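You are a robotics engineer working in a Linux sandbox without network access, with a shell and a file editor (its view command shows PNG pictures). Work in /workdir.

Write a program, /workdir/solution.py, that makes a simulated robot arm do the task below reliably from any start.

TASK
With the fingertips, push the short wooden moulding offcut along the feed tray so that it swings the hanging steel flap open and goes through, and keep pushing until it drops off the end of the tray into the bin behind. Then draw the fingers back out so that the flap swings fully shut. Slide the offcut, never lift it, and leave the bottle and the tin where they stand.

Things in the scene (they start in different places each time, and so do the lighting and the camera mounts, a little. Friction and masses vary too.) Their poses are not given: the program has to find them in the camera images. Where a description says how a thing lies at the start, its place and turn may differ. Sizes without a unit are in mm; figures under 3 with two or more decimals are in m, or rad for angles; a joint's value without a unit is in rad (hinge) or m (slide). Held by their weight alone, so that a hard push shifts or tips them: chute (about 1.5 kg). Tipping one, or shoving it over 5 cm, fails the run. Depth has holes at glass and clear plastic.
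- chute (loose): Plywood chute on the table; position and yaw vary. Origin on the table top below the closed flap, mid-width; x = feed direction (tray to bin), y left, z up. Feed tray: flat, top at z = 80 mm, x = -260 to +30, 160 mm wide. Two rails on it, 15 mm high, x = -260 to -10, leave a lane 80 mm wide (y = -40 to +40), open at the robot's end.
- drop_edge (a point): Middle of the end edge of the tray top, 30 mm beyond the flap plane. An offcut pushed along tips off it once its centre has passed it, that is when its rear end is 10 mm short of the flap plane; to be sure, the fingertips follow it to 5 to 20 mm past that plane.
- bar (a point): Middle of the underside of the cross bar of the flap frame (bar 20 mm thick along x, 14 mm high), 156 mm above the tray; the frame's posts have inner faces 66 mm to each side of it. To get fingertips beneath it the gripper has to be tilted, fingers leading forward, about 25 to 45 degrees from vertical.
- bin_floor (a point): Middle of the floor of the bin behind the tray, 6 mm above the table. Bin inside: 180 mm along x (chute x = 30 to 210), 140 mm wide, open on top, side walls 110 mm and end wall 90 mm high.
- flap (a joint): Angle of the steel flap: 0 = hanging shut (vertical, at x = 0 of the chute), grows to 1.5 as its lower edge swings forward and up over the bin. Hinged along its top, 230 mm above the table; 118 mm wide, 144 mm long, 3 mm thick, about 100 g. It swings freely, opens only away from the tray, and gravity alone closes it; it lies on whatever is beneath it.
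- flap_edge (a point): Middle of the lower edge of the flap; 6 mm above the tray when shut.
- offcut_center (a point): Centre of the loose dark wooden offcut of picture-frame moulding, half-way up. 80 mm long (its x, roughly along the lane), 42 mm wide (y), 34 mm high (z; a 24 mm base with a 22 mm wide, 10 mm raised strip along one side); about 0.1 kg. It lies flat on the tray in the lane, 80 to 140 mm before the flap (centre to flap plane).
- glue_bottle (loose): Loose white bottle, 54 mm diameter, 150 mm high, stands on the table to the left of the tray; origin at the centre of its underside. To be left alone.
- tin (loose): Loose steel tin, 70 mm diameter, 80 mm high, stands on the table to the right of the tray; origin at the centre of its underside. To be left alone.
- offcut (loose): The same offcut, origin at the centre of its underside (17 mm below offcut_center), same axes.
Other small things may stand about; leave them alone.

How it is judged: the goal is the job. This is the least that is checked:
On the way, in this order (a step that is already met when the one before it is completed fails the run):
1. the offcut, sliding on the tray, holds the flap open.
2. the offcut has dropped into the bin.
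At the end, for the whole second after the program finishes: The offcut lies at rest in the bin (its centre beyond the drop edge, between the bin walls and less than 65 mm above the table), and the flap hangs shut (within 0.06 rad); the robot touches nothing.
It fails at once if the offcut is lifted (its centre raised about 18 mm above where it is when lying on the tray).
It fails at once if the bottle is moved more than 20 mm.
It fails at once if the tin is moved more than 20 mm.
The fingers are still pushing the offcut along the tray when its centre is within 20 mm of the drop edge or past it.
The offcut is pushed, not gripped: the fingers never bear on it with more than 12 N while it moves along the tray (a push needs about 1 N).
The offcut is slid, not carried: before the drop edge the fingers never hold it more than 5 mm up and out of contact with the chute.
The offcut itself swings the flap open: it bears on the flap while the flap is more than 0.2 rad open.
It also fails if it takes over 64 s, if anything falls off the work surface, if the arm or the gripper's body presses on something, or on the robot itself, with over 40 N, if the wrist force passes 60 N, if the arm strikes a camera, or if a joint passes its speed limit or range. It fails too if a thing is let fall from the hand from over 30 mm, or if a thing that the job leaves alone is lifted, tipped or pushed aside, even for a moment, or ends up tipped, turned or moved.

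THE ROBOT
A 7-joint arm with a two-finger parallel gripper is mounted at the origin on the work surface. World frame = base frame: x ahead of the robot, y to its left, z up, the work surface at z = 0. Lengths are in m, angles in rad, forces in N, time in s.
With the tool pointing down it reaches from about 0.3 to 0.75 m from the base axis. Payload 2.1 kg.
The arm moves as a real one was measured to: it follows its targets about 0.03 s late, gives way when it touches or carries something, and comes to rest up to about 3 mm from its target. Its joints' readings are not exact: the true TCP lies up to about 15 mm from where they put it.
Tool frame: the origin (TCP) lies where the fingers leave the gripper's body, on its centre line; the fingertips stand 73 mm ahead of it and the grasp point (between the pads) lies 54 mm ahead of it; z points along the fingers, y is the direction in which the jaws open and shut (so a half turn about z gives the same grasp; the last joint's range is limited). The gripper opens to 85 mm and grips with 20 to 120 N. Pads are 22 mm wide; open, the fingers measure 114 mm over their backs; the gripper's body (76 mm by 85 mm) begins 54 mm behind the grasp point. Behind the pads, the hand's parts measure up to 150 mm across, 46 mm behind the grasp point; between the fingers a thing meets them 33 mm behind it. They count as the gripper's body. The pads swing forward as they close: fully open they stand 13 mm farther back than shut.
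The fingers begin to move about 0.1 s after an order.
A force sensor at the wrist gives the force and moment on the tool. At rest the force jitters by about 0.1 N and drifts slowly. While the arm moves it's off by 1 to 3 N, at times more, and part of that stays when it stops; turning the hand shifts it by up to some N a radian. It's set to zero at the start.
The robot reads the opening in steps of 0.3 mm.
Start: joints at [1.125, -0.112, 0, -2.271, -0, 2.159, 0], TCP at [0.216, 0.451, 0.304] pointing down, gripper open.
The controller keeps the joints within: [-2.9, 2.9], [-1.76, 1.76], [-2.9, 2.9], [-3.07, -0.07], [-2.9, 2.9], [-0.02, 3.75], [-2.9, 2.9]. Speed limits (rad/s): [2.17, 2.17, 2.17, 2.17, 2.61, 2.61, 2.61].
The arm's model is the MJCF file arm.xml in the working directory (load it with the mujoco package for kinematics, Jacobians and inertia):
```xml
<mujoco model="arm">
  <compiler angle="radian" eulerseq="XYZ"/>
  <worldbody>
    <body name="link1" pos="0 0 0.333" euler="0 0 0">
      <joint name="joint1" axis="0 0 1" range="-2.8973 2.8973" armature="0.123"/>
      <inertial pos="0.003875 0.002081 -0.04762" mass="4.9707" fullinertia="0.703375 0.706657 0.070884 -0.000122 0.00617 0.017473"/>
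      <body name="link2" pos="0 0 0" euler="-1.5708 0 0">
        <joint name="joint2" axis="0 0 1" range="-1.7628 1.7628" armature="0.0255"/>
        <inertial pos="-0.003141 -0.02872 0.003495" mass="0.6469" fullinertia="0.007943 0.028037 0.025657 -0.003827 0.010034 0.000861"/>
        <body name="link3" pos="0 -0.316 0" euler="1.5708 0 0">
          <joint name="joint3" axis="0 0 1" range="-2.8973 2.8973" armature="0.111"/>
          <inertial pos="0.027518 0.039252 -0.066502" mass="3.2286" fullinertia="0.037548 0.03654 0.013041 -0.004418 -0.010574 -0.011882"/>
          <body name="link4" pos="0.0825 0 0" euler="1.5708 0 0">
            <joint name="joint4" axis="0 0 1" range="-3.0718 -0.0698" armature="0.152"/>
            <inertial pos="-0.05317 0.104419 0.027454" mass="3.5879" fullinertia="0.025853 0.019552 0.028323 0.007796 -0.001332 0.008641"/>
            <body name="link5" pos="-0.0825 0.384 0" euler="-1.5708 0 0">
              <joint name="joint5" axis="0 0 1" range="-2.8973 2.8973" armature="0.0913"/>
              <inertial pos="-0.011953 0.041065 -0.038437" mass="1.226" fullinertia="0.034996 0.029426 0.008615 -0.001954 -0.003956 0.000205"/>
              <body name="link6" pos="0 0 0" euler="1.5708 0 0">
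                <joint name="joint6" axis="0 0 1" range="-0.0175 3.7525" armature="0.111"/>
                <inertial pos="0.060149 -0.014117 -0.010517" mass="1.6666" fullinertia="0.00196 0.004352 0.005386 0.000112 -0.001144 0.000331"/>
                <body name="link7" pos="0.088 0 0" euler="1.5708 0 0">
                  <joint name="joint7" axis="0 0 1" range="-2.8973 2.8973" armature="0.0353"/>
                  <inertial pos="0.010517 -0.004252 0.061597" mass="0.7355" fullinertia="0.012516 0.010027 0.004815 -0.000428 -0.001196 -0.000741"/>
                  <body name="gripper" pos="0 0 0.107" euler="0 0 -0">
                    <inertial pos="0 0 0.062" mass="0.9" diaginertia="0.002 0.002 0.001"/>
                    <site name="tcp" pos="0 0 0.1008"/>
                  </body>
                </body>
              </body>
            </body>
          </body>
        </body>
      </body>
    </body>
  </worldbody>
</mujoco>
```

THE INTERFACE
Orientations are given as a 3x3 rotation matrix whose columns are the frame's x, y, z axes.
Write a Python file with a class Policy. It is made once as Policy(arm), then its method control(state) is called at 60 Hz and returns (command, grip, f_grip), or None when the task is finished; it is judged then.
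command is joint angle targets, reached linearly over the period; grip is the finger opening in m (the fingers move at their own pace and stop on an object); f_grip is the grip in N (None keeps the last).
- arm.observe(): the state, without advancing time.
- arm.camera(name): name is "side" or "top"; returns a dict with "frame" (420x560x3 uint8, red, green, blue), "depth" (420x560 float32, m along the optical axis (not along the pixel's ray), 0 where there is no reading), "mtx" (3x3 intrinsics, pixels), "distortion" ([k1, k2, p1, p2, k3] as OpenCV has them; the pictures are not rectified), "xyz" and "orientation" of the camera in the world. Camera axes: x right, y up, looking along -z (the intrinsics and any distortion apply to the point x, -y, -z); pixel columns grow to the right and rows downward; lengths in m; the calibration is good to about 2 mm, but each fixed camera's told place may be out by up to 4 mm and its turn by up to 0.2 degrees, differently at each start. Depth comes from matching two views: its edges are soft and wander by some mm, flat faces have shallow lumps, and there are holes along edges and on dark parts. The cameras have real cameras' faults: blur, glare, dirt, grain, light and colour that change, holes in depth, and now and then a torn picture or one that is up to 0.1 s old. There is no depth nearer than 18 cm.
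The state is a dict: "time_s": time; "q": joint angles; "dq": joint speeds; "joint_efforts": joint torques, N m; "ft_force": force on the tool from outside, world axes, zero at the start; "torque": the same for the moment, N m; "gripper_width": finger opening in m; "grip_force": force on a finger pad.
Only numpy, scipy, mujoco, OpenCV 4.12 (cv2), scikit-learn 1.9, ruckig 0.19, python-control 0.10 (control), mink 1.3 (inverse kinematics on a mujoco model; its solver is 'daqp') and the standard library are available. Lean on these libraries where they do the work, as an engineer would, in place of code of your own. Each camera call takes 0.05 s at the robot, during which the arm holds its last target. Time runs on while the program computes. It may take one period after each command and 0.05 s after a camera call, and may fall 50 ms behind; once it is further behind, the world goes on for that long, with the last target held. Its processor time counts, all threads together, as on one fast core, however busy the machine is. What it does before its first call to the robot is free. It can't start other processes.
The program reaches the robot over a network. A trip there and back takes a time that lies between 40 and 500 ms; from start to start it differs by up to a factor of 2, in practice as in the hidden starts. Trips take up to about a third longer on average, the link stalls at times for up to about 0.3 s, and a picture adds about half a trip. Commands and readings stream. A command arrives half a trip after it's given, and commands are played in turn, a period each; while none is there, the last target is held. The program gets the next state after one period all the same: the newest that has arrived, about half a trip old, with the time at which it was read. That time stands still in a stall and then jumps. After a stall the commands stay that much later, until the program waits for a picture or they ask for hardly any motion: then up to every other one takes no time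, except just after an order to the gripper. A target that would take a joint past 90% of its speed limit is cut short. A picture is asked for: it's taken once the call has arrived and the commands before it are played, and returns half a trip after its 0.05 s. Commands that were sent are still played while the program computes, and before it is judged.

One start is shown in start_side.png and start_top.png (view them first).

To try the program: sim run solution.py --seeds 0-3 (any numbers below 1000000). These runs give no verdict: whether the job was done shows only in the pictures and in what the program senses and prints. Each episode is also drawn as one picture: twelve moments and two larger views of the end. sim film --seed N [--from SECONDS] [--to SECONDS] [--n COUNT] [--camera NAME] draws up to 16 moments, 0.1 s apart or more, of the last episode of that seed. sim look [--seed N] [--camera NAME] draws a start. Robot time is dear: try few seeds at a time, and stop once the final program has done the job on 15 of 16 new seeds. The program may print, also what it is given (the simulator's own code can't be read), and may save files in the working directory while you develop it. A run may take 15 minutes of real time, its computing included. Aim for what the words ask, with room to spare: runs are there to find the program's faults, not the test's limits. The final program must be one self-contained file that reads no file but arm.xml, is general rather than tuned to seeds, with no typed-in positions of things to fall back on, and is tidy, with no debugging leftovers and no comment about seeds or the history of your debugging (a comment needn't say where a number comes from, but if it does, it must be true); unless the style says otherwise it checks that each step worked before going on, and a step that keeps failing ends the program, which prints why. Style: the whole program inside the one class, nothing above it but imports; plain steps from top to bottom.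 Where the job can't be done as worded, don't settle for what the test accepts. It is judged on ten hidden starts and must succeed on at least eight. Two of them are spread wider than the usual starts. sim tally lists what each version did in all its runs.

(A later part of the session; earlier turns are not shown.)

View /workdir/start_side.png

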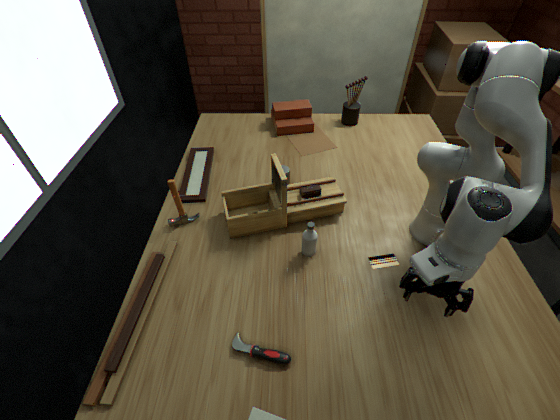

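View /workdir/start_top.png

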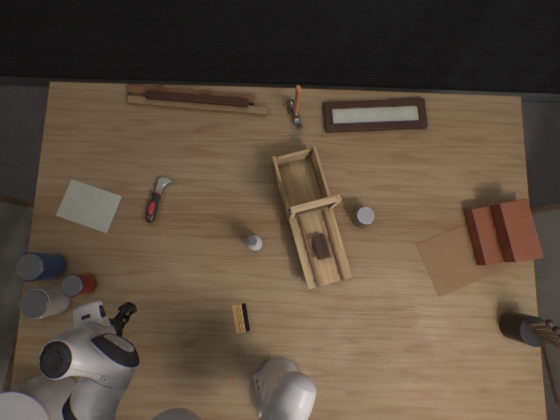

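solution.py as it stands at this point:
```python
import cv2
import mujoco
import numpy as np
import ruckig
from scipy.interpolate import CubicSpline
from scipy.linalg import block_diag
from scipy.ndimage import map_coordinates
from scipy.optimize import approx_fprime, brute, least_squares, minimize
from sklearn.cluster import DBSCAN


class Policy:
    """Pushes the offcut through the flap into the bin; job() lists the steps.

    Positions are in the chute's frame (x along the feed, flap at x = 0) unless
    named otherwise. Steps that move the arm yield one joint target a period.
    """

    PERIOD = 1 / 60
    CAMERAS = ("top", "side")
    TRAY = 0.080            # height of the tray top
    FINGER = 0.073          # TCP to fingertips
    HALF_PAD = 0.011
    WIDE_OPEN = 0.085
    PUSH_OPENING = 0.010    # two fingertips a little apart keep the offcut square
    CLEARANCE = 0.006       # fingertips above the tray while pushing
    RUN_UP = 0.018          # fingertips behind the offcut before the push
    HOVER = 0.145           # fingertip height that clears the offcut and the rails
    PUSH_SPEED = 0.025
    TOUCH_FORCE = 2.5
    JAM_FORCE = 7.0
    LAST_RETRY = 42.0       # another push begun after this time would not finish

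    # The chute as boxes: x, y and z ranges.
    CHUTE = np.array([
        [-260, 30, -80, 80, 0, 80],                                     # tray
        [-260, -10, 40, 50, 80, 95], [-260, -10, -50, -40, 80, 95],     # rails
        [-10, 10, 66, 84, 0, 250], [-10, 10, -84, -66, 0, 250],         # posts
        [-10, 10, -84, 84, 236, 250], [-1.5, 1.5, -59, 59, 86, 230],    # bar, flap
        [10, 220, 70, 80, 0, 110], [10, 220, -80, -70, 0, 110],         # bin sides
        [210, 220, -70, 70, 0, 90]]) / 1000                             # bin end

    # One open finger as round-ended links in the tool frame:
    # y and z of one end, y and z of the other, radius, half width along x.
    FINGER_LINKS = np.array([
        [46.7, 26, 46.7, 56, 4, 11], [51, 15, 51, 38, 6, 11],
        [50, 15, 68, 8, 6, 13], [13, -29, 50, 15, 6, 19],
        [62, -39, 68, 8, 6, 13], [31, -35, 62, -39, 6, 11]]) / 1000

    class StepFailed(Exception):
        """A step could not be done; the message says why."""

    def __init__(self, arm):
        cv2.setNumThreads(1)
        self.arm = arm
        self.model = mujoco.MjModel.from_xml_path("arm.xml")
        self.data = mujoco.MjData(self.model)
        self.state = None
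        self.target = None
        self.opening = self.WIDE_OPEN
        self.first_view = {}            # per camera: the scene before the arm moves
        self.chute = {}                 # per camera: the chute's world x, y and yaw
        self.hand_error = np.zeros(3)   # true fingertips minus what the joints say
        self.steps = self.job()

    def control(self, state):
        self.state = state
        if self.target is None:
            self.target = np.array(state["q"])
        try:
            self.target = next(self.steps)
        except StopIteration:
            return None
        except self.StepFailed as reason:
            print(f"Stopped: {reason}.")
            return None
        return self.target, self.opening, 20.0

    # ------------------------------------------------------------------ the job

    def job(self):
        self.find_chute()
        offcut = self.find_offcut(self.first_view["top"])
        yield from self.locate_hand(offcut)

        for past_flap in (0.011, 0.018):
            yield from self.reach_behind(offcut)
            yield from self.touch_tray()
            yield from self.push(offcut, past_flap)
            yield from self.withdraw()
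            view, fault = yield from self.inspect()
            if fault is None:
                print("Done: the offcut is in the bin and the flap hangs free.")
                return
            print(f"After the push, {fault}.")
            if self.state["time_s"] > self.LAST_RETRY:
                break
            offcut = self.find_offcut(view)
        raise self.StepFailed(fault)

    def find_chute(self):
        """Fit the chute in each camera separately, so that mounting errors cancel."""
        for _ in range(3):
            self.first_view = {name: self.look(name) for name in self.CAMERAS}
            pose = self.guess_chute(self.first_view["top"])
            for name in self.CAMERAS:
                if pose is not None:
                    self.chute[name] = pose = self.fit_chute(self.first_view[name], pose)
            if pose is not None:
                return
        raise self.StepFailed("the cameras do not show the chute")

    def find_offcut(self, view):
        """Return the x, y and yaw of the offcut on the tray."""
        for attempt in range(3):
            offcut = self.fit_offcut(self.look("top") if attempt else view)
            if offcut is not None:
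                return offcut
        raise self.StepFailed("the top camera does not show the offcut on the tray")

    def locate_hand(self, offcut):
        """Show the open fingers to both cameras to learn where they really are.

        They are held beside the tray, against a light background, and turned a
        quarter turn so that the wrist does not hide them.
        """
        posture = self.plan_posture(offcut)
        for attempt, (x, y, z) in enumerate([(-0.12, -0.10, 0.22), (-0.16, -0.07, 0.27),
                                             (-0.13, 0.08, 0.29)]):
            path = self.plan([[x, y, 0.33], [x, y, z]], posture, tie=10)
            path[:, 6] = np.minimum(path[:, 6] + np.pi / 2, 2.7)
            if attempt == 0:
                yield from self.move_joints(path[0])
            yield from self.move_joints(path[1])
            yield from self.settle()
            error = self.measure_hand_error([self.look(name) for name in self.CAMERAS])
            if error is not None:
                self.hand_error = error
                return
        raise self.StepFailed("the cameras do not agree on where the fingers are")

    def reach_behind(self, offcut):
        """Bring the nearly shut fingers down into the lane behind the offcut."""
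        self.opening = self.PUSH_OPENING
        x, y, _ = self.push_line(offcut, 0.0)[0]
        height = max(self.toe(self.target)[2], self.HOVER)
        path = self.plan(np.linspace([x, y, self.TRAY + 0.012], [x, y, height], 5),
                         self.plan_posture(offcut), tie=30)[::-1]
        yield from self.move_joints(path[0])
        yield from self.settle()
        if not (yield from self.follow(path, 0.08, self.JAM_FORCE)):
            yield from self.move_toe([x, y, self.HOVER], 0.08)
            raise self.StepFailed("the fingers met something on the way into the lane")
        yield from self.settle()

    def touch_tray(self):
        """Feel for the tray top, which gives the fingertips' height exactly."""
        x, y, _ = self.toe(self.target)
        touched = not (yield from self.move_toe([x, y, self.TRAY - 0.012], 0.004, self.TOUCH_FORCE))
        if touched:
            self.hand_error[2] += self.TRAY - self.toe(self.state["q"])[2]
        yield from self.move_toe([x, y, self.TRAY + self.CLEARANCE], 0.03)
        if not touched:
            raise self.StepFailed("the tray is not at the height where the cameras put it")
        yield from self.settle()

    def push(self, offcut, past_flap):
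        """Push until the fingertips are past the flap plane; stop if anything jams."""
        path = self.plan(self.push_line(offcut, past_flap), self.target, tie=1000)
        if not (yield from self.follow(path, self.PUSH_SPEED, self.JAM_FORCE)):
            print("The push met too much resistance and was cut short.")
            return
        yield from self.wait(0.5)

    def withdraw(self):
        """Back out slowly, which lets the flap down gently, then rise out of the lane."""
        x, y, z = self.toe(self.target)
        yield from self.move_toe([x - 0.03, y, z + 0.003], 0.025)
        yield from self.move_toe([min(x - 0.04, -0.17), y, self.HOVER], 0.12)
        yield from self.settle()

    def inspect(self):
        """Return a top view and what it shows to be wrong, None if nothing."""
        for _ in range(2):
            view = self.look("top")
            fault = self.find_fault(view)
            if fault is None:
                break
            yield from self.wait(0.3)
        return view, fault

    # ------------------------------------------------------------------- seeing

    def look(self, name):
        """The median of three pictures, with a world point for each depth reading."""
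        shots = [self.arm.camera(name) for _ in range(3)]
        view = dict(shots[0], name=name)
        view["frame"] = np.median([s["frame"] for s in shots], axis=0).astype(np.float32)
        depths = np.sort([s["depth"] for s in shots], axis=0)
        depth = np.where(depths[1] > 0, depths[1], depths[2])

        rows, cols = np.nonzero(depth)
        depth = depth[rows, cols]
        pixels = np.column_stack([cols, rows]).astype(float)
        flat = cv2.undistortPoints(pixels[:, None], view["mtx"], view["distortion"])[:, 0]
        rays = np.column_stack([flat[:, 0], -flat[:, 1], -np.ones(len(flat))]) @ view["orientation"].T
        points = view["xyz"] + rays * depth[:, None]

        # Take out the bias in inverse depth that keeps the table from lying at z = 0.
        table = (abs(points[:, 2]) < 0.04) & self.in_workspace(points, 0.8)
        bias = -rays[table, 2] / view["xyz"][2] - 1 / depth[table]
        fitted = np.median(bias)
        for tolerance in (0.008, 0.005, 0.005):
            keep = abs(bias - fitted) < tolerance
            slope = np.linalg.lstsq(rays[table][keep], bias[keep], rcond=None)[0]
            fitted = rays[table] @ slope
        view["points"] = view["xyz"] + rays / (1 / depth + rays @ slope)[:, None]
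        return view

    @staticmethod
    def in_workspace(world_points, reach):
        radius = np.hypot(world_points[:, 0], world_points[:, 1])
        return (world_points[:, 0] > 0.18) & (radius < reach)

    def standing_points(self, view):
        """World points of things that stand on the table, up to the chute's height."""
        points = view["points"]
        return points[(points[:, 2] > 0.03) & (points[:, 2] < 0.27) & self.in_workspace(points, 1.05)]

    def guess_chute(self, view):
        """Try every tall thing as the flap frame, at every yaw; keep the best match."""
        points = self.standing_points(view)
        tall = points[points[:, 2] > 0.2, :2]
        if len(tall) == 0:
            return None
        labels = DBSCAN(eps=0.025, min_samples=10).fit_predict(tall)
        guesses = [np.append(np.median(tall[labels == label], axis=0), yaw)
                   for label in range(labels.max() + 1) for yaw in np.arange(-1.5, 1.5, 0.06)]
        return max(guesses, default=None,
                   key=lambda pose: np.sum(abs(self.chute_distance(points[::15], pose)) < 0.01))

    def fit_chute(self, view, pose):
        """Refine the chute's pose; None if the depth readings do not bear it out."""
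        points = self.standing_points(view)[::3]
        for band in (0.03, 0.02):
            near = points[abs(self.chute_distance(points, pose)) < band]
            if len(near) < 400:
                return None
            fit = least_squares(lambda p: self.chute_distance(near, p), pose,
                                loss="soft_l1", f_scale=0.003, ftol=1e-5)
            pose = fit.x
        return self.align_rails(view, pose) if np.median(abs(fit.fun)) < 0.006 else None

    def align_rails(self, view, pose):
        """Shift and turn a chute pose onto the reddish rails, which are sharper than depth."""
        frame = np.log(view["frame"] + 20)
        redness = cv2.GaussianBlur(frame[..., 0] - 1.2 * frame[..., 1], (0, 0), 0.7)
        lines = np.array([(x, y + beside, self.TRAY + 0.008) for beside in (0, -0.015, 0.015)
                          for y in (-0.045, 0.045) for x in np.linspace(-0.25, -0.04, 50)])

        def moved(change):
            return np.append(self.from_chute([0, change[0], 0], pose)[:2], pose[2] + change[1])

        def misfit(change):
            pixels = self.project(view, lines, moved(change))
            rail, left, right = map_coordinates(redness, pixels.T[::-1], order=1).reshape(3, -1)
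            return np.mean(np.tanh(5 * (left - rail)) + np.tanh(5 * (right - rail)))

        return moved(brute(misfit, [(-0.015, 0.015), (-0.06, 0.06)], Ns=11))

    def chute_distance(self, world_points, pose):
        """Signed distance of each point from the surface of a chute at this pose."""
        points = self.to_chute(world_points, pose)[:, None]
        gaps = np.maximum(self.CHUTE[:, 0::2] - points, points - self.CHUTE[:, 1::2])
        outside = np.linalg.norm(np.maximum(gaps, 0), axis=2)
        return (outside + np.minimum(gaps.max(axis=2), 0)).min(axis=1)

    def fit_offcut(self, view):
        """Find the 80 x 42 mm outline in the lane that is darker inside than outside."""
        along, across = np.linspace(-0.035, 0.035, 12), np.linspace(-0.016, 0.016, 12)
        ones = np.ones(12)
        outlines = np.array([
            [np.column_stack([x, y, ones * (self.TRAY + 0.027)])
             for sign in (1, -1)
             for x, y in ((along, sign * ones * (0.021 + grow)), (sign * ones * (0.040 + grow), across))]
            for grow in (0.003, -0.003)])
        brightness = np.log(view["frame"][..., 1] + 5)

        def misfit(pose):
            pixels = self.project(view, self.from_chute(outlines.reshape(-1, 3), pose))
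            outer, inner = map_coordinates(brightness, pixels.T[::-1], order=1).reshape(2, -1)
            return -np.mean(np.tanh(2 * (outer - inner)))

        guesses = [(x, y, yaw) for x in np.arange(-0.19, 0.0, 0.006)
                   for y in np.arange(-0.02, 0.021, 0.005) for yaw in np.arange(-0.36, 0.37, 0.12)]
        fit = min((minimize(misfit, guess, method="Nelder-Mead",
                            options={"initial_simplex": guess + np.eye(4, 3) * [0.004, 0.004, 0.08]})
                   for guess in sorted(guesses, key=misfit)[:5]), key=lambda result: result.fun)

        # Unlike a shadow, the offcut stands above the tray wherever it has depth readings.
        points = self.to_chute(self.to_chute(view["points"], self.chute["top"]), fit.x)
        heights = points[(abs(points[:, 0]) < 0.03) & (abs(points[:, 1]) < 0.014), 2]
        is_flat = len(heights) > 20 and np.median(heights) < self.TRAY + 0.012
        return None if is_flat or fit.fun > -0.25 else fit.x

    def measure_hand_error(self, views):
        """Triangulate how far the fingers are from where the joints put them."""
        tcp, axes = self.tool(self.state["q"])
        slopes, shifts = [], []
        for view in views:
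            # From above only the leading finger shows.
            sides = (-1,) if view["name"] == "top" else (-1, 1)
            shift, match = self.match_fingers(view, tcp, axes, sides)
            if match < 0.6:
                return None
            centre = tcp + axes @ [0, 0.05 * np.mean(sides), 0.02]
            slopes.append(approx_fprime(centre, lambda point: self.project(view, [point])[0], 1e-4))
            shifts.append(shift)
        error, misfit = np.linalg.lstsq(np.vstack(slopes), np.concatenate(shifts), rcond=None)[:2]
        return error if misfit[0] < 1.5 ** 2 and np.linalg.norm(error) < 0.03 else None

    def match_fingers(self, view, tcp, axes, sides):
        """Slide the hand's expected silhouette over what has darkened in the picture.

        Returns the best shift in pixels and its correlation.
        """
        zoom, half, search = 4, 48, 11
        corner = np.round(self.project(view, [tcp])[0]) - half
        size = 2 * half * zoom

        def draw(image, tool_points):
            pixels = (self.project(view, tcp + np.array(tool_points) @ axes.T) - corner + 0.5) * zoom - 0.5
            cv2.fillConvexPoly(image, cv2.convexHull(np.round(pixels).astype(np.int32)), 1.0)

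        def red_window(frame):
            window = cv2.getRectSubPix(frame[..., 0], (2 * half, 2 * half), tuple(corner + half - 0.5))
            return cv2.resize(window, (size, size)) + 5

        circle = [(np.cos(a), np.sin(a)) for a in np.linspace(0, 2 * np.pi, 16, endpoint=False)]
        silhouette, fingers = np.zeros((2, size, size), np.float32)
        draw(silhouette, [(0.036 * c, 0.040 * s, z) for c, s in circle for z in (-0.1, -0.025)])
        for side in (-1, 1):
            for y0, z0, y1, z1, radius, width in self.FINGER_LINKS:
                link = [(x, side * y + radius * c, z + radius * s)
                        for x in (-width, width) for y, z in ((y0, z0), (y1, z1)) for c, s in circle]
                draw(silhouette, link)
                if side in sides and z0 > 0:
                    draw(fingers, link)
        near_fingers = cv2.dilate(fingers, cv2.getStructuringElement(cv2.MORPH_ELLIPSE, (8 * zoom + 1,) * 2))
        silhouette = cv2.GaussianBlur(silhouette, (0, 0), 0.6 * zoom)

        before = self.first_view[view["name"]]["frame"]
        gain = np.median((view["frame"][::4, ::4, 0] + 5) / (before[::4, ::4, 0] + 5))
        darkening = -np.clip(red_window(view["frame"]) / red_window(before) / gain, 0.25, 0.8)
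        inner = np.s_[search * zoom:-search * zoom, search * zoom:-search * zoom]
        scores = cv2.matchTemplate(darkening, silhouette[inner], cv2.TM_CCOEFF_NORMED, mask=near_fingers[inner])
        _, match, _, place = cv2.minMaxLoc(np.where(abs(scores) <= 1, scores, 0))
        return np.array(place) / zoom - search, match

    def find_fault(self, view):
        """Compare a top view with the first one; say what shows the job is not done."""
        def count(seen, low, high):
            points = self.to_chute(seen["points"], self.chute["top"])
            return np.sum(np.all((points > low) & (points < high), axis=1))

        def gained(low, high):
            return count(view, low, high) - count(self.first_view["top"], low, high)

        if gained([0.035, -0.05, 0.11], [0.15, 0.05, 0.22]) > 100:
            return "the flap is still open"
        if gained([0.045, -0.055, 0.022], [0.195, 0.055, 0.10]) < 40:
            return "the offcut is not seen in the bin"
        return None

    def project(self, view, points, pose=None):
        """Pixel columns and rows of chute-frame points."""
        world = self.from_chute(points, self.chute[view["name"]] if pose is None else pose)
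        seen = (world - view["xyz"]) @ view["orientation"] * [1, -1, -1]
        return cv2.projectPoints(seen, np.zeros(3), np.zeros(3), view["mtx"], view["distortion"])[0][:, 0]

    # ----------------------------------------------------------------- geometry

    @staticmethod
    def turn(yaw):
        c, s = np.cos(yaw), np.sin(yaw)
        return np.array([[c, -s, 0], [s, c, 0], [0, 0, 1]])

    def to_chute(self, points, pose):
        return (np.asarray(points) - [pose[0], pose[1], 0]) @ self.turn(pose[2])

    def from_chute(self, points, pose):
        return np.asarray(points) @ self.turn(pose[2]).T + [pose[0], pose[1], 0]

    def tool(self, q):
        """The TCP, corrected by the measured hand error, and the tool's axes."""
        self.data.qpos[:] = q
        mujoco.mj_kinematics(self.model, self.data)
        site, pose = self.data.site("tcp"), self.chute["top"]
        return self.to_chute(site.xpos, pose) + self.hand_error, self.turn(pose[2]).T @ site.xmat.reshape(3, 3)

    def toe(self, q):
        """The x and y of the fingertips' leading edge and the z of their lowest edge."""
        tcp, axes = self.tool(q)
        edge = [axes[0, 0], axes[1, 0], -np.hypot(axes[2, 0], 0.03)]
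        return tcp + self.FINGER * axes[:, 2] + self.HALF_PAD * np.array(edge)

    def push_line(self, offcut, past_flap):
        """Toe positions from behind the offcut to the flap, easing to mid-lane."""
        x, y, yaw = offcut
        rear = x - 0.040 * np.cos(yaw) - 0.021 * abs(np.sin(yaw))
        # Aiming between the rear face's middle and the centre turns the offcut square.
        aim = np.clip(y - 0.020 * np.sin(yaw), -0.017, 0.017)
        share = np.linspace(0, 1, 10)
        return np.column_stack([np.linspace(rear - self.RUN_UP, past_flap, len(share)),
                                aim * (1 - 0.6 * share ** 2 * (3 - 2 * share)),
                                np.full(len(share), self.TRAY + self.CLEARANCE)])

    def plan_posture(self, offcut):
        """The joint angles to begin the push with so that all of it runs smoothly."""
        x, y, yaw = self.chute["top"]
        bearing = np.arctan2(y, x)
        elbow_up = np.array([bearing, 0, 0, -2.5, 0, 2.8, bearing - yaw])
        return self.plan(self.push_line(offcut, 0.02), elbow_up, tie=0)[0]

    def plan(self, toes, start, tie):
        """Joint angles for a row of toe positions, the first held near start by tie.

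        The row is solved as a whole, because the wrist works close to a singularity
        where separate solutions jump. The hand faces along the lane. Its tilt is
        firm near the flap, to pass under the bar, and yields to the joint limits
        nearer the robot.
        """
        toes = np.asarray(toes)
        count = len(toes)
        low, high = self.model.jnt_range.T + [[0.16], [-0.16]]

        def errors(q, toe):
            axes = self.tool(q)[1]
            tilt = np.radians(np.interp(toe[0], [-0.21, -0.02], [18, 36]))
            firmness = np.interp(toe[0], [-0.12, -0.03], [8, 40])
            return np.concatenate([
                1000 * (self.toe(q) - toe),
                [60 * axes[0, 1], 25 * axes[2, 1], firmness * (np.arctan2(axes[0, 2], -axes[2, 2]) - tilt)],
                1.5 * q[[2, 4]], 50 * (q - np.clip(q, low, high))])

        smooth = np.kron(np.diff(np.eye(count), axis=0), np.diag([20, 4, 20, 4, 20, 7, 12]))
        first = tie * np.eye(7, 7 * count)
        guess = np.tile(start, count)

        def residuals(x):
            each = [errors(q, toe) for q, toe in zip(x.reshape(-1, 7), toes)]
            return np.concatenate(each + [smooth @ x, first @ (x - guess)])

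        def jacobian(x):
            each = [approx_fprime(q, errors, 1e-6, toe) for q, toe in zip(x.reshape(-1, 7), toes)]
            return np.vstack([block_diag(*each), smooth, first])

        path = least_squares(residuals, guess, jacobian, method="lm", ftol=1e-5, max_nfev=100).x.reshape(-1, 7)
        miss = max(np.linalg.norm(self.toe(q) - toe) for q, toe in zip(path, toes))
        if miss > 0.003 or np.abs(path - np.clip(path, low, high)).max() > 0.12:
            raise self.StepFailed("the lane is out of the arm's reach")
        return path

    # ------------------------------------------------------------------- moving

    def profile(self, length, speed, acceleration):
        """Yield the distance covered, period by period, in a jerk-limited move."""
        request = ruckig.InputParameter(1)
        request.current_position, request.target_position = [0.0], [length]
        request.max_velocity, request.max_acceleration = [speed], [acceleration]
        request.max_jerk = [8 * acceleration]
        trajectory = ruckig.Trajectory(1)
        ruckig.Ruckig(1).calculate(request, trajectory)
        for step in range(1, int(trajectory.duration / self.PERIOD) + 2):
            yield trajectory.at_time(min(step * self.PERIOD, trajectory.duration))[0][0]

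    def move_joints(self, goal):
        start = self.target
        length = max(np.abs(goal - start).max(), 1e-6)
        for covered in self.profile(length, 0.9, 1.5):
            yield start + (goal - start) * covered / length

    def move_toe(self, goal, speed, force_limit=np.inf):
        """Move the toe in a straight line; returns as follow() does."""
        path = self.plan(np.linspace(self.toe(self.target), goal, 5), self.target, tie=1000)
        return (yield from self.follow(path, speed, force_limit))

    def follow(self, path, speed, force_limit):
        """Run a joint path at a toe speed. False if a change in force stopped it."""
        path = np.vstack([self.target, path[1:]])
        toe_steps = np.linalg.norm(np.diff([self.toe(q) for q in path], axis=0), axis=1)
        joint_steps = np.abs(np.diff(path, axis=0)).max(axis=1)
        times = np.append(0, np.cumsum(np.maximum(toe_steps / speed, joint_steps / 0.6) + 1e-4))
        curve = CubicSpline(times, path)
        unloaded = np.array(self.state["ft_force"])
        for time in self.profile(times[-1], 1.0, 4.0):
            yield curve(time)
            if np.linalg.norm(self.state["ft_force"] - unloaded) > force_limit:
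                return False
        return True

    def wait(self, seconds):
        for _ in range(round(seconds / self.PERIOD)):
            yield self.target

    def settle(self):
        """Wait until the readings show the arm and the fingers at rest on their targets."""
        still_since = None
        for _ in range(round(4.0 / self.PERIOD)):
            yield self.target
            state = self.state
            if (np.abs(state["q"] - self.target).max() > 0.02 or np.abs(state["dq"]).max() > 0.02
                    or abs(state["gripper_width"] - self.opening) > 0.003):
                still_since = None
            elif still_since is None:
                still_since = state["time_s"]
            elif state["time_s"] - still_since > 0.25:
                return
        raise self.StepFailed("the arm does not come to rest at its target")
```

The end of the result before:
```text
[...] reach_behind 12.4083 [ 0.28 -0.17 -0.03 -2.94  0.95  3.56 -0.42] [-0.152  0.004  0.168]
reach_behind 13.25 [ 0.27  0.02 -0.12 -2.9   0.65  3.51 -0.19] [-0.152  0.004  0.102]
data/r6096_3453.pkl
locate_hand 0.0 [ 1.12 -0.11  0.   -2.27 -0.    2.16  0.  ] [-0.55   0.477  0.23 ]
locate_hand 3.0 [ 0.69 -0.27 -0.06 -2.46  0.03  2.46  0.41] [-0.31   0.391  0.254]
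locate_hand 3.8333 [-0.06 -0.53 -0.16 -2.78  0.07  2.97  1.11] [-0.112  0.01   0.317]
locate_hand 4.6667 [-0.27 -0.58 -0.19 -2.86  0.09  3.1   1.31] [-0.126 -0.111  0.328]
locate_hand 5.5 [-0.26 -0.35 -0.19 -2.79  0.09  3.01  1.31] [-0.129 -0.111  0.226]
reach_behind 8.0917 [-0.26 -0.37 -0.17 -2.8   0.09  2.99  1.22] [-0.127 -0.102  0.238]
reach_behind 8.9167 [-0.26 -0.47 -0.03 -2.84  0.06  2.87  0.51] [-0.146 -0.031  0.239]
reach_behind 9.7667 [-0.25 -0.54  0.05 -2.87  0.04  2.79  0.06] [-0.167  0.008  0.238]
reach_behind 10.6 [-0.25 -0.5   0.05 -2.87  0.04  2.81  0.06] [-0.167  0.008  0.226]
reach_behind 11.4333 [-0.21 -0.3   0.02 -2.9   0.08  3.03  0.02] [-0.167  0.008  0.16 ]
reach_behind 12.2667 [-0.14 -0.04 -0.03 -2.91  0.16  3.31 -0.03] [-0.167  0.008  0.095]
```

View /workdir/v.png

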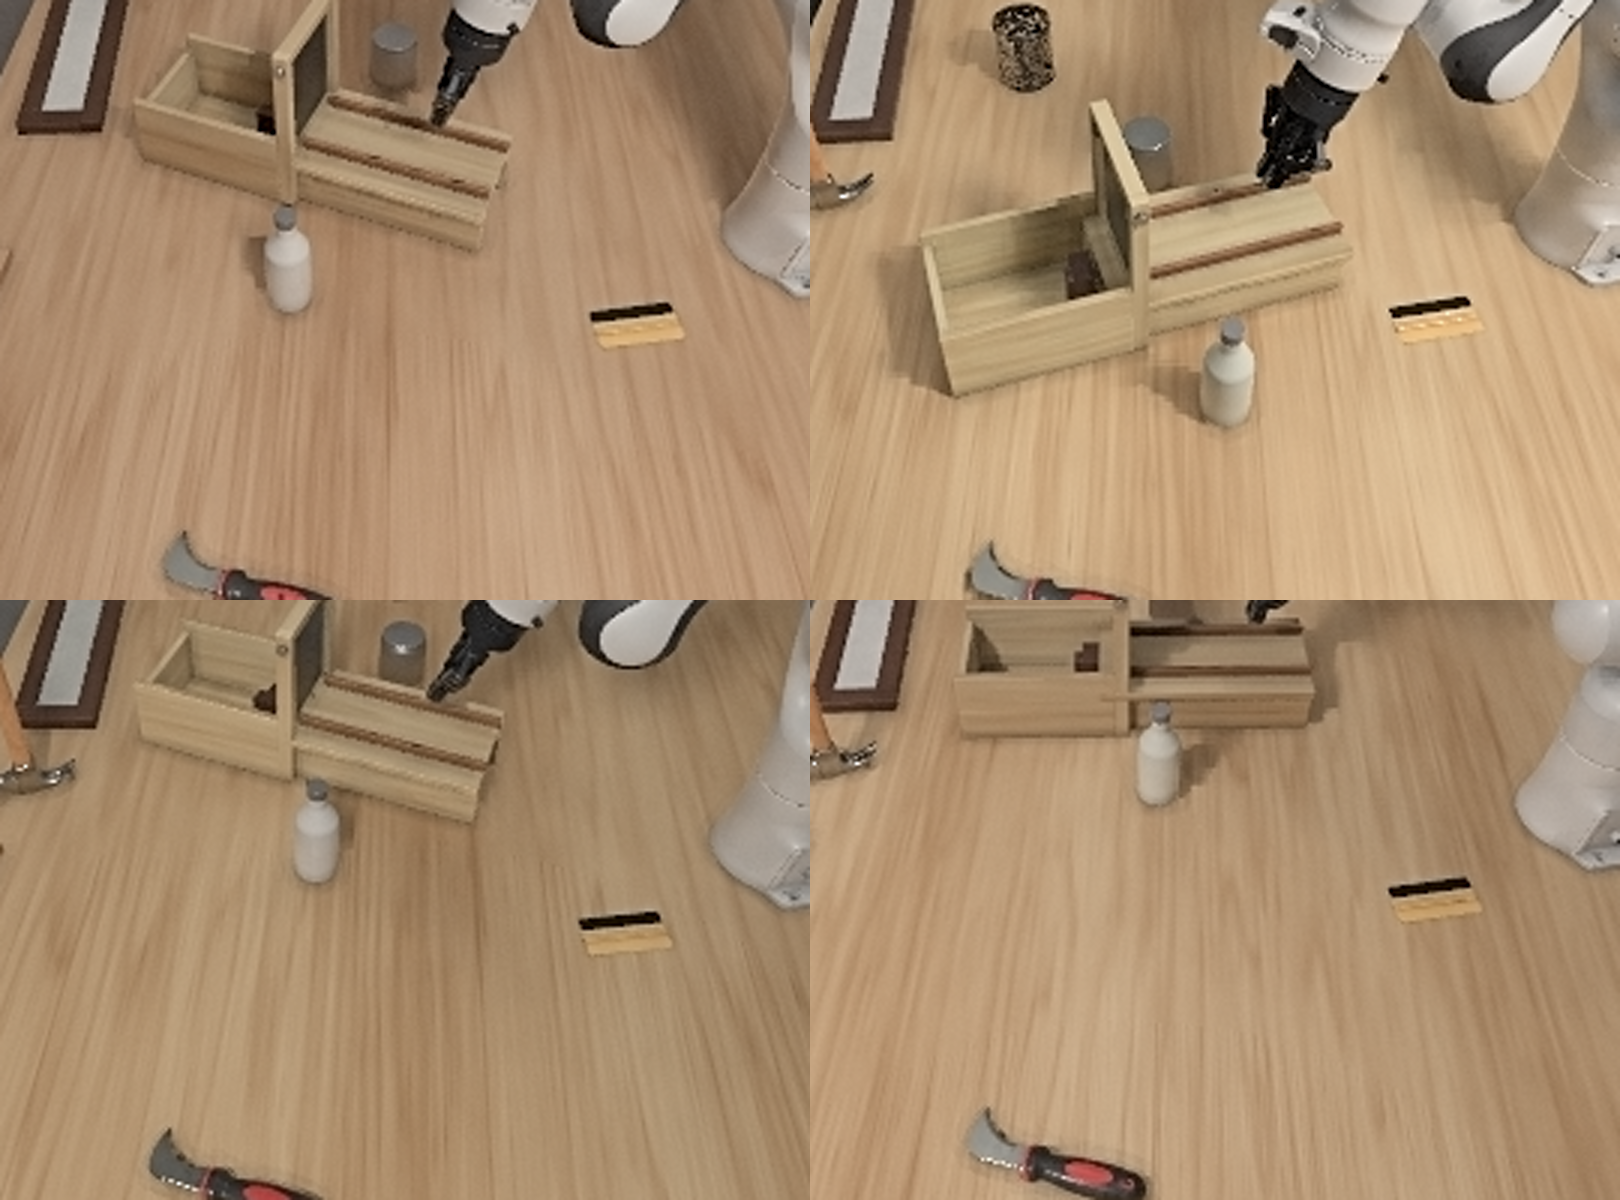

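```bash
cd /workdir; python - <<'E'
s=open('solution.py').read()
def between(a,b,new):
    global s
    i=s.index(a); j=s.index(b,i); s=s[:i]+new+s[j:]
def rep(a,b):
    global s
    assert s.count(a)==1,a; s=s.replace(a,b)
between("    def job(self):","    def find_chute",'''    def job(self):
        self.find_chute()
        offcut = self.find_offcut()
        yield from self.locate_hand(offcut)
        yield from self.reach_behind(offcut)
        yield from self.touch_tray()
        yield from self.push(offcut, past_flap=0.011)
        yield from self.withdraw()
        fault, offcut = self.inspect(offcut)

        if fault and self.arm.observe()["time_s"] < self.LAST_RETRY:
            print(f"Pushing again, because {fault}.")
            yield from self.reach_behind(offcut)
            yield from self.push(offcut, past_flap=0.018)
            yield from self.withdraw()
            fault, offcut = self.inspect(offcut)

        if fault:
            raise self.StepFailed(fault)
        print("Done: the offcut is in the bin and the flap is shut.")

''')
rep("    LAST_RETRY = 42.0       # another push begun after this time would not finish","    LAST_RETRY = 39.0       # a second push begun after this time might not finish")
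rep("JAM_FORCE = 7.0","JAM_FORCE = 6.0")
rep("def find_offcut(self, view):","def find_offcut(self):")
rep('if attempt else view)','if attempt else self.first_view["top"])')
rep("[x, y, self.TRAY + 0.012], [x, y, height]","[x, y, self.TRAY + 0.014], [x, y, height]")
between("    def touch_tray","    def withdraw",'''    def touch_tray(self):
        """Feel for the tray top, which fixes the fingertips' height better than the cameras do."""
        x, y, _ = self.toe(self.target)
        if (yield from self.move_toe([x, y, self.TRAY - 0.012], 0.004, self.TOUCH_FORCE)):
            yield from self.move_toe([x, y, self.HOVER], 0.08)
            raise self.StepFailed("the tray is not at the height where the cameras put it")
        self.hand_error[2] += self.TRAY - self.toe(self.state["q"])[2]

    def push(self, offcut, past_flap):
        """Push until the fingertips are past the flap plane; stop if anything jams."""
        line = self.push_line(offcut, past_flap)
        yield from self.move_toe(line[0], 0.03)
        yield from self.settle()
        path = self.plan(line, self.target, tie=1000)
        if (yield from self.follow(path, self.PUSH_SPEED, self.JAM_FORCE)):
            yield from self.wait(0.4)
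        else:
            print("The push met too much resistance and was cut short.")

''')
between("    def inspect","    # ------------------------------------------------------------------- seeing",'''    def inspect(self, offcut):
        """Return what is still wrong (None if nothing) and the offcut pose to push from again."""
        top = self.look("top")
        left_behind = self.fit_offcut(top)
        if left_behind is not None:
            return "the offcut is still on the tray", left_behind
        if self.flap_is_open(top):
            return "the flap is not shut", offcut
        if not (self.bin_has_darkened(top) or self.bin_has_darkened(self.look("side"))):
            return "the offcut does not show in the bin", offcut
        return None, offcut

''')
between("        # Unlike a shadow","    def match_fingers",'''        # Its height tells the offcut from a shadow and from the dark hand above the lane.
        points = self.to_local(self.to_local(view["points"], self.chute["top"]), fit.x)
        heights = points[(abs(points[:, 0]) < 0.03) & (abs(points[:, 1]) < 0.014), 2] - self.TRAY
        is_offcut = fit.fun < -0.25 and len(heights) > 10 and 0.012 < np.median(heights) < 0.045
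        return fit.x if is_offcut else None

    def measure_hand_error(self, views):
        """The shift of the hand that best explains both views; None if none does."""
        tcp, axes = self.tool(self.state["q"])
        errors = np.mgrid[-25:26, -25:26, -25:26].reshape(3, -1) / 1000
        matches = []
        for view in views:
            # From above only the leading finger shows.
            sides = (-1,) if view["name"] == "top" else (-1, 1)
            centre = tcp + axes @ [0, 0.05 * np.mean(sides), 0.02]
            pixels_per_metre = approx_fprime(centre, lambda point: self.project(view, [point])[0], 1e-4)
            matches.append(self.match_fingers(view, tcp, axes, sides, pixels_per_metre @ errors))
        best = np.argmax(np.sum(matches, axis=0))
        return errors[:, best] if min(match[best] for match in matches) > 0.55 else None

''')
rep("def match_fingers(self, view, tcp, axes, sides):","def match_fingers(self, view, tcp, axes, sides, shifts):")
rep("Returns the best shift in pixels and its correlation.","Returns the correlation at each of the shifts (pixel columns, pixel rows).")
between("        _, match, _, place = cv2","    def project",'''        return map_coordinates(np.where(abs(scores) <= 1, scores, 0), (shifts[::-1] + search) * zoom, order=1)

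    def flap_is_open(self, top):
        """Whether, since the first view, the flap's face has moved or it reaches over the bin."""
        faces, overhangs = [], []
        for view in (self.first_view["top"], top):
            x, y, z = self.to_local(view["points"], self.chute["top"]).T
            swept = (x > -0.02) & (x < 0.15) & (abs(y) < 0.05) & (z > 0.11) & (z < 0.22)
            lower = x[swept & (z < 0.16)]
            faces.append(np.percentile(lower, 20) if len(lower) > 30 else np.nan)
            overhangs.append(np.sum(swept & (x > 0.035)))
        return faces[1] - faces[0] > 0.006 or overhangs[1] - overhangs[0] > 100

    def bin_has_darkened(self, view):
        """Whether a dark patch has appeared in the bin's mouth since the first view."""
        mouth = [(x, y, z) for x in (0.03, 0.21) for y in (-0.07, 0.07) for z in (0.08, 0.11)]
        inside = np.zeros(view["frame"].shape[:2], np.uint8)
        cv2.fillConvexPoly(inside, cv2.convexHull(np.round(self.project(view, mouth)).astype(np.int32)), 1)
        now, before = (seen["frame"][inside > 0, 1] + 5 for seen in (view, self.first_view[view["name"]]))
        return np.sum(now / before < 0.65 * np.median(now / before)) >= 15

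''')
between("    def follow(self","    def wait",'''    def follow(self, path, speed, force_limit):
        """Run a joint path at a toe speed. False if a lasting change in force stopped it."""
        path = np.vstack([self.target, path[1:]])
        toe_steps = np.linalg.norm(np.diff([self.toe(q) for q in path], axis=0), axis=1)
        joint_steps = np.abs(np.diff(path, axis=0)).max(axis=1)
        times = np.append(0, np.cumsum(np.maximum(toe_steps / speed, joint_steps / 0.6) + 1e-4))
        curve = CubicSpline(times, path)
        unloaded = np.array(self.state["ft_force"])
        for time in self.profile(times[-1], 1.0, 4.0):
            yield curve(time)
            if np.linalg.norm(self.state["ft_force"] - unloaded) > force_limit:
                yield from self.wait(0.5)
                if np.linalg.norm(self.state["ft_force"] - unloaded) > 0.8 * force_limit:
                    return False
        return True

''')
between("    def settle","        raise self.StepFailed(\"the arm does not come",'''    def settle(self):
        """Wait until the readings show the arm and the fingers at rest on their targets."""
        yield from self.wait(0.5)   # the readings lag the commands by a network trip
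        still_since = None
        for _ in range(round(4.0 / self.PERIOD)):
            yield self.target
            state = self.state
            if (np.abs(state["q"] - self.target).max() > 0.03 or np.abs(state["dq"]).max() > 0.02
                    or abs(state["gripper_width"] - self.opening) > 0.003):
                still_since = None
            elif still_since is None:
                still_since = state["time_s"]
            elif state["time_s"] - still_since > 0.15:
                return
''')
s=s.replace("to_chute","to_local").replace("from_chute","from_local")
open('solution.py','w').write(s)
h=open('hook.txt').read()
h=h.replace("print(' match',a[0]['name'],r[0],round(r[1],2)); return r","s.m=getattr(s,'m',[])+[r]\n        if a[0]['name']=='side': k=np.argmax(s.m[-1]+s.m[-2]); print(' match',s.m[-2][k].round(2),s.m[-1][k].round(2))\n        return r")
open('hook.txt','w').write(h)
E
sed -i 's/to_chute/to_local/g; s/from_chute/from_local/g' t3.py t4.py
cat > t5.py <<'E'
import pickle,glob,sys,numpy as np,cv2
from solution import Policy
for f in sys.argv[1:]:
    ch,views,log=pickle.load(open(f,'rb')); P=Policy(None); P.chute=ch
    for p,s,v in views: v['frame']=v['frame'].astype(np.float32)
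    P.first_view={'top':views[0][2],'side':views[1][2]}
    hv=[(s,v) for p,s,v in views if p=='locate_hand']; print(f)
    for i in range(0,len(hv),2):
        P.state=hv[i][0]; print('  hand',P.measure_hand_error([hv[i][1],hv[i+1][1]]))
    for p,s,v in views:
        r=[p,v['name'],P.bin_has_darkened(v)]
        if v['name']=='top':
            x,y,z=P.to_local(v['points'],ch['top']).T; l=x[(x>-.02)&(x<.15)&(abs(y)<.05)&(z>.11)&(z<.16)]
            r+=[P.flap_is_open(v),len(l),round(np.percentile(l,20)*1000,1),P.fit_offcut(v)]
        print('  ',*r)
    F=np.array([l[1]['ft_force'] for l in log if l[0]=='reach_behind' and l[1]['time_s']<20]); print('  F range',np.ptp(F[-170:],axis=0))
E
python t5.py data/r*.pkl
cat > kin.py <<'E'
import numpy as np, mujoco, sys
from solution import Policy
from multiprocessing import Pool
CAP={'link1':[([0,0,-.333],[0,0,-.05],.065)],'link2':[([0,0,-.07],[0,0,.07],.062)],'link3':[([0,0,-.22],[0,0,-.12],.06)],
'link5':[([0,.08,-.2],[0,.08,-.06],.03),([0,.03,0],[0,.085,0],.05)],'link6':[([0,0,-.07],[0,0,.01],.05)],'link7':[([0,0,-.06],[0,0,.08],.045),([.03,.03,.085],[.055,.055,.085],.028),([0,0,.11],[0,0,.17],.043)]}
def run(i):
    rg=np.random.default_rng(i); ch=np.array([rg.uniform(.52,.66),rg.uniform(-.27,.27),rg.uniform(-.5,.5)]); oc=np.array([rg.uniform(-.17,-.07),rg.uniform(-.01,.01),rg.uniform(-.25,.25)])
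    P=Policy(None); P.chute={'top':ch}; P.find_chute=lambda:0; P.find_offcut=lambda:oc; P.look=lambda n:0; P.measure_hand_error=lambda v:np.zeros(3); P.inspect=lambda o:(None,o)
    q=np.array([1.125,-.112,0,-2.271,0,2.159,0]); t=0; cs=cf=cz=ci=9; vm=0; tl=[]
    import io,contextlib; out=io.StringIO()
    with contextlib.redirect_stdout(out):
      while True:
        toe=P.toe(q)-P.hand_error
        r=P.control(dict(q=q,dq=q*0,time_s=t/60,gripper_width=P.opening,ft_force=np.array([0,0,4000*max(0,.08-toe[2])])))
        if r is None: break
        vm=max(vm,abs(r[0]-q).max()*60); q=r[0]; t+=1
        if t%6: continue
        tcp,ax=P.tool(q); S={n:np.vstack([np.c_[np.linspace(a,b,6)@P.data.body(n).xmat.reshape(3,3).T+P.data.body(n).xpos,[r_]*6] for a,b,r_ in c]) for n,c in CAP.items()}
        A=np.vstack([S[n] for n in('link1','link2','link3')]); B=np.vstack([S[n] for n in('link5','link6','link7')])
        cs=min(cs,(np.linalg.norm(A[:,None,:3]-B[:,:3],axis=2)-A[:,3:]-B[:,3]).min())
        cf=min(cf,(P.chute_distance(B[:-3,:3],ch)-B[:-3,3]).min()); W=np.vstack([S['link5'],S['link6']]); cz=min(cz,(W[:,2]-W[:,3]).min())
        if toe[2]>.15:
            F=P.from_local(tcp+np.array([[0,s*y,z] for s in(1,-1) for y,z in((.05,.06),(.075,.008),(.07,-.04))])@ax.T,ch); ci=min(ci,P.chute_distance(F,ch).min()-.012)
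        if toe[2]<.088: tl.append([np.degrees(np.arctan2(ax[0,2],-ax[2,2])),np.degrees(ax[2,1]),toe[0]])
    tl=np.array(tl or [[0,0,0]])
    return np.r_[ch,oc[0],t/60,cs,cf,ci,cz,vm,tl[:,0].min(),tl[:,0].max(),tl[tl[:,2].argmax(),0],abs(tl[:,1]).max()],out.getvalue()
if __name__=='__main__':
    R=Pool(4).map(run,range(120)); np.set_printoptions(suppress=True,precision=3,linewidth=200)
    for r,o in R:
        if not o.startswith('Done'): print(r,o)
    M=np.array([r for r,o in R if o.startswith('Done')]); print('x y yaw ocx T self frame fingers wristz v tiltmin tiltmax tiltend roll'); print(np.percentile(M,[0,10,50,90,100],axis=0))
    for c in(5,6,7,10): print(M[np.argsort(M[:,c])[:3]])
    print(M[np.argsort(-M[:,11])[:3]])
E
OMP_NUM_THREADS=1 python kin.py
```

```text
data/r5802_6173.pkl
  hand [0.006 0.002 0.014]
  hand [0.005 0.001 0.013]
    top False False 75 -4.1 [-0.12370051 -0.00128925 -0.02123057]
    side False
   locate_hand top False False 84 -4.0 [-0.12330094 -0.00126526 -0.01635107]
   locate_hand side False
   locate_hand top False False 92 -4.2 [-0.12341172 -0.00134745 -0.02027467]
   locate_hand side False
   inspect top True False 86 -3.9 None
  F range [1.59709316 1.6057817  2.22918613]
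data/r5952_2990.pkl
  hand [ 0.005 -0.014  0.009]
    top False False 55 -0.6 [-0.16660616  0.00358769 -0.01807385]
    side False
   locate_hand top False False 51 -2.1 None
   locate_hand side False
   inspect top True False 73 -1.0 None
  F range [1.54832886 1.40854769 2.07615584]
data/r6094_3919.pkl
  hand [0.003 0.    0.012]
    top False False 116 -2.9 [-0.09239529  0.00588106  0.09180081]
    side False
   locate_hand top False False 114 -1.6 [-0.0921548   0.00578876  0.09897072]
   locate_hand side False
   inspect top True False 109 -3.3 None
   inspect top True False 110 -2.7 None
   inspect top True False 113 -3.0 [-0.02077299  0.02542719 -0.07830444]
   inspect top True False 120 -2.6 [-0.02081277  0.02553183 -0.07822568]
  F range [1.48199914 1.55129333 2.19088847]
data/r6096_3453.pkl
  hand [ 0.004 -0.001  0.012]
    top False False 101 -4.5 [-0.10568304  0.00414696 -0.18641217]
    side False
   locate_hand top False False 99 -4.0 [-0.10560544  0.00377081 -0.19294196]
   locate_hand side False
   inspect top False False 109 -4.8 None
   inspect top False False 105 -4.5 None
   inspect top False False 105 -4.7 [-0.17942704  0.02763316  0.59940104]
   inspect top False False 104 -6.0 None
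   inspect top False False 108 -4.6 None
  F range [1.80004843 1.58983319 1.77729639]
x y yaw ocx T self frame fingers wristz v tiltmin tiltmax tiltend roll
[[ 0.521 -0.27  -0.48  -0.169 25.533  0.015  0.032  0.023  0.195  0.9   -6.137 34.966 34.725  0.066]
 [ 0.542 -0.204 -0.406 -0.162 26.54   0.075  0.034  0.053  0.199  0.9    9.685 35.597 35.587  0.535]
 [ 0.601  0.022  0.009 -0.123 28.125  0.128  0.036  0.06   0.217  0.9   16.884 36.21  36.15   1.382]
 [ 0.65   0.215  0.33  -0.081 29.988  0.172  0.038  0.064  0.25   0.9   26.371 37.015 37.015  2.616]
 [ 0.66   0.266  0.481 -0.071 30.667  0.205  0.038  0.066  0.289  0.9   31.385 37.19  37.19   4.743]]
[[ 0.542  0.046  0.324 -0.14  28.083  0.015  0.035  0.06   0.201  0.9    2.36  36.007 36.007  4.678]
 [ 0.555  0.015  0.261 -0.107 26.983  0.02   0.036  0.058  0.198  0.9   11.192 36.211 36.211  4.743]
 [ 0.573  0.121 -0.178 -0.073 26.783  0.025  0.034  0.06   0.245  0.9   26.352 35.285 35.285  1.822]]
[[ 0.576  0.117 -0.219 -0.162 30.467  0.04   0.032  0.066  0.243  0.9   21.692 34.966 34.725  2.233]
 [ 0.557 -0.109  0.314 -0.161 29.7    0.128  0.033  0.032  0.287  0.9   21.317 35.247 34.961  2.308]
 [ 0.601  0.015  0.365 -0.097 26.733  0.144  0.033  0.062  0.282  0.9   25.099 35.001 35.     1.832]]
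[[ 0.532 -0.142  0.301 -0.112 27.733  0.142  0.034  0.023  0.289  0.9   24.004 35.498 35.331  1.845]
 [ 0.581 -0.156  0.412 -0.109 27.783  0.205  0.035  0.025  0.282  0.9   23.365 35.681 35.681  1.368]
 [ 0.545 -0.055  0.394 -0.13  28.05   0.122  0.033  0.027  0.289  0.9   23.336 35.35  35.075  2.169]]
[[ 0.538 -0.     0.101 -0.167 29.833  0.103  0.036  0.061  0.207  0.9   -6.137 36.242 36.242  2.181]
 [ 0.527  0.003  0.019 -0.143 28.917  0.121  0.036  0.06   0.215  0.9   -4.846 36.051 36.051  0.223]
 [ 0.527  0.01  -0.125 -0.147 29.417  0.069  0.035  0.058  0.219  0.9   -3.343 35.811 35.811  2.301]]
[[ 0.628 -0.033  0.359 -0.1   27.833  0.172  0.038  0.062  0.237  0.9   16.065 37.19  37.19   1.323]
 [ 0.64   0.071 -0.382 -0.135 29.533  0.12   0.038  0.058  0.201  0.9   15.768 37.166 37.166  0.757]
 [ 0.649  0.104 -0.427 -0.108 28.55   0.133  0.038  0.06   0.202  0.9   19.366 37.134 37.134  0.485]]
```

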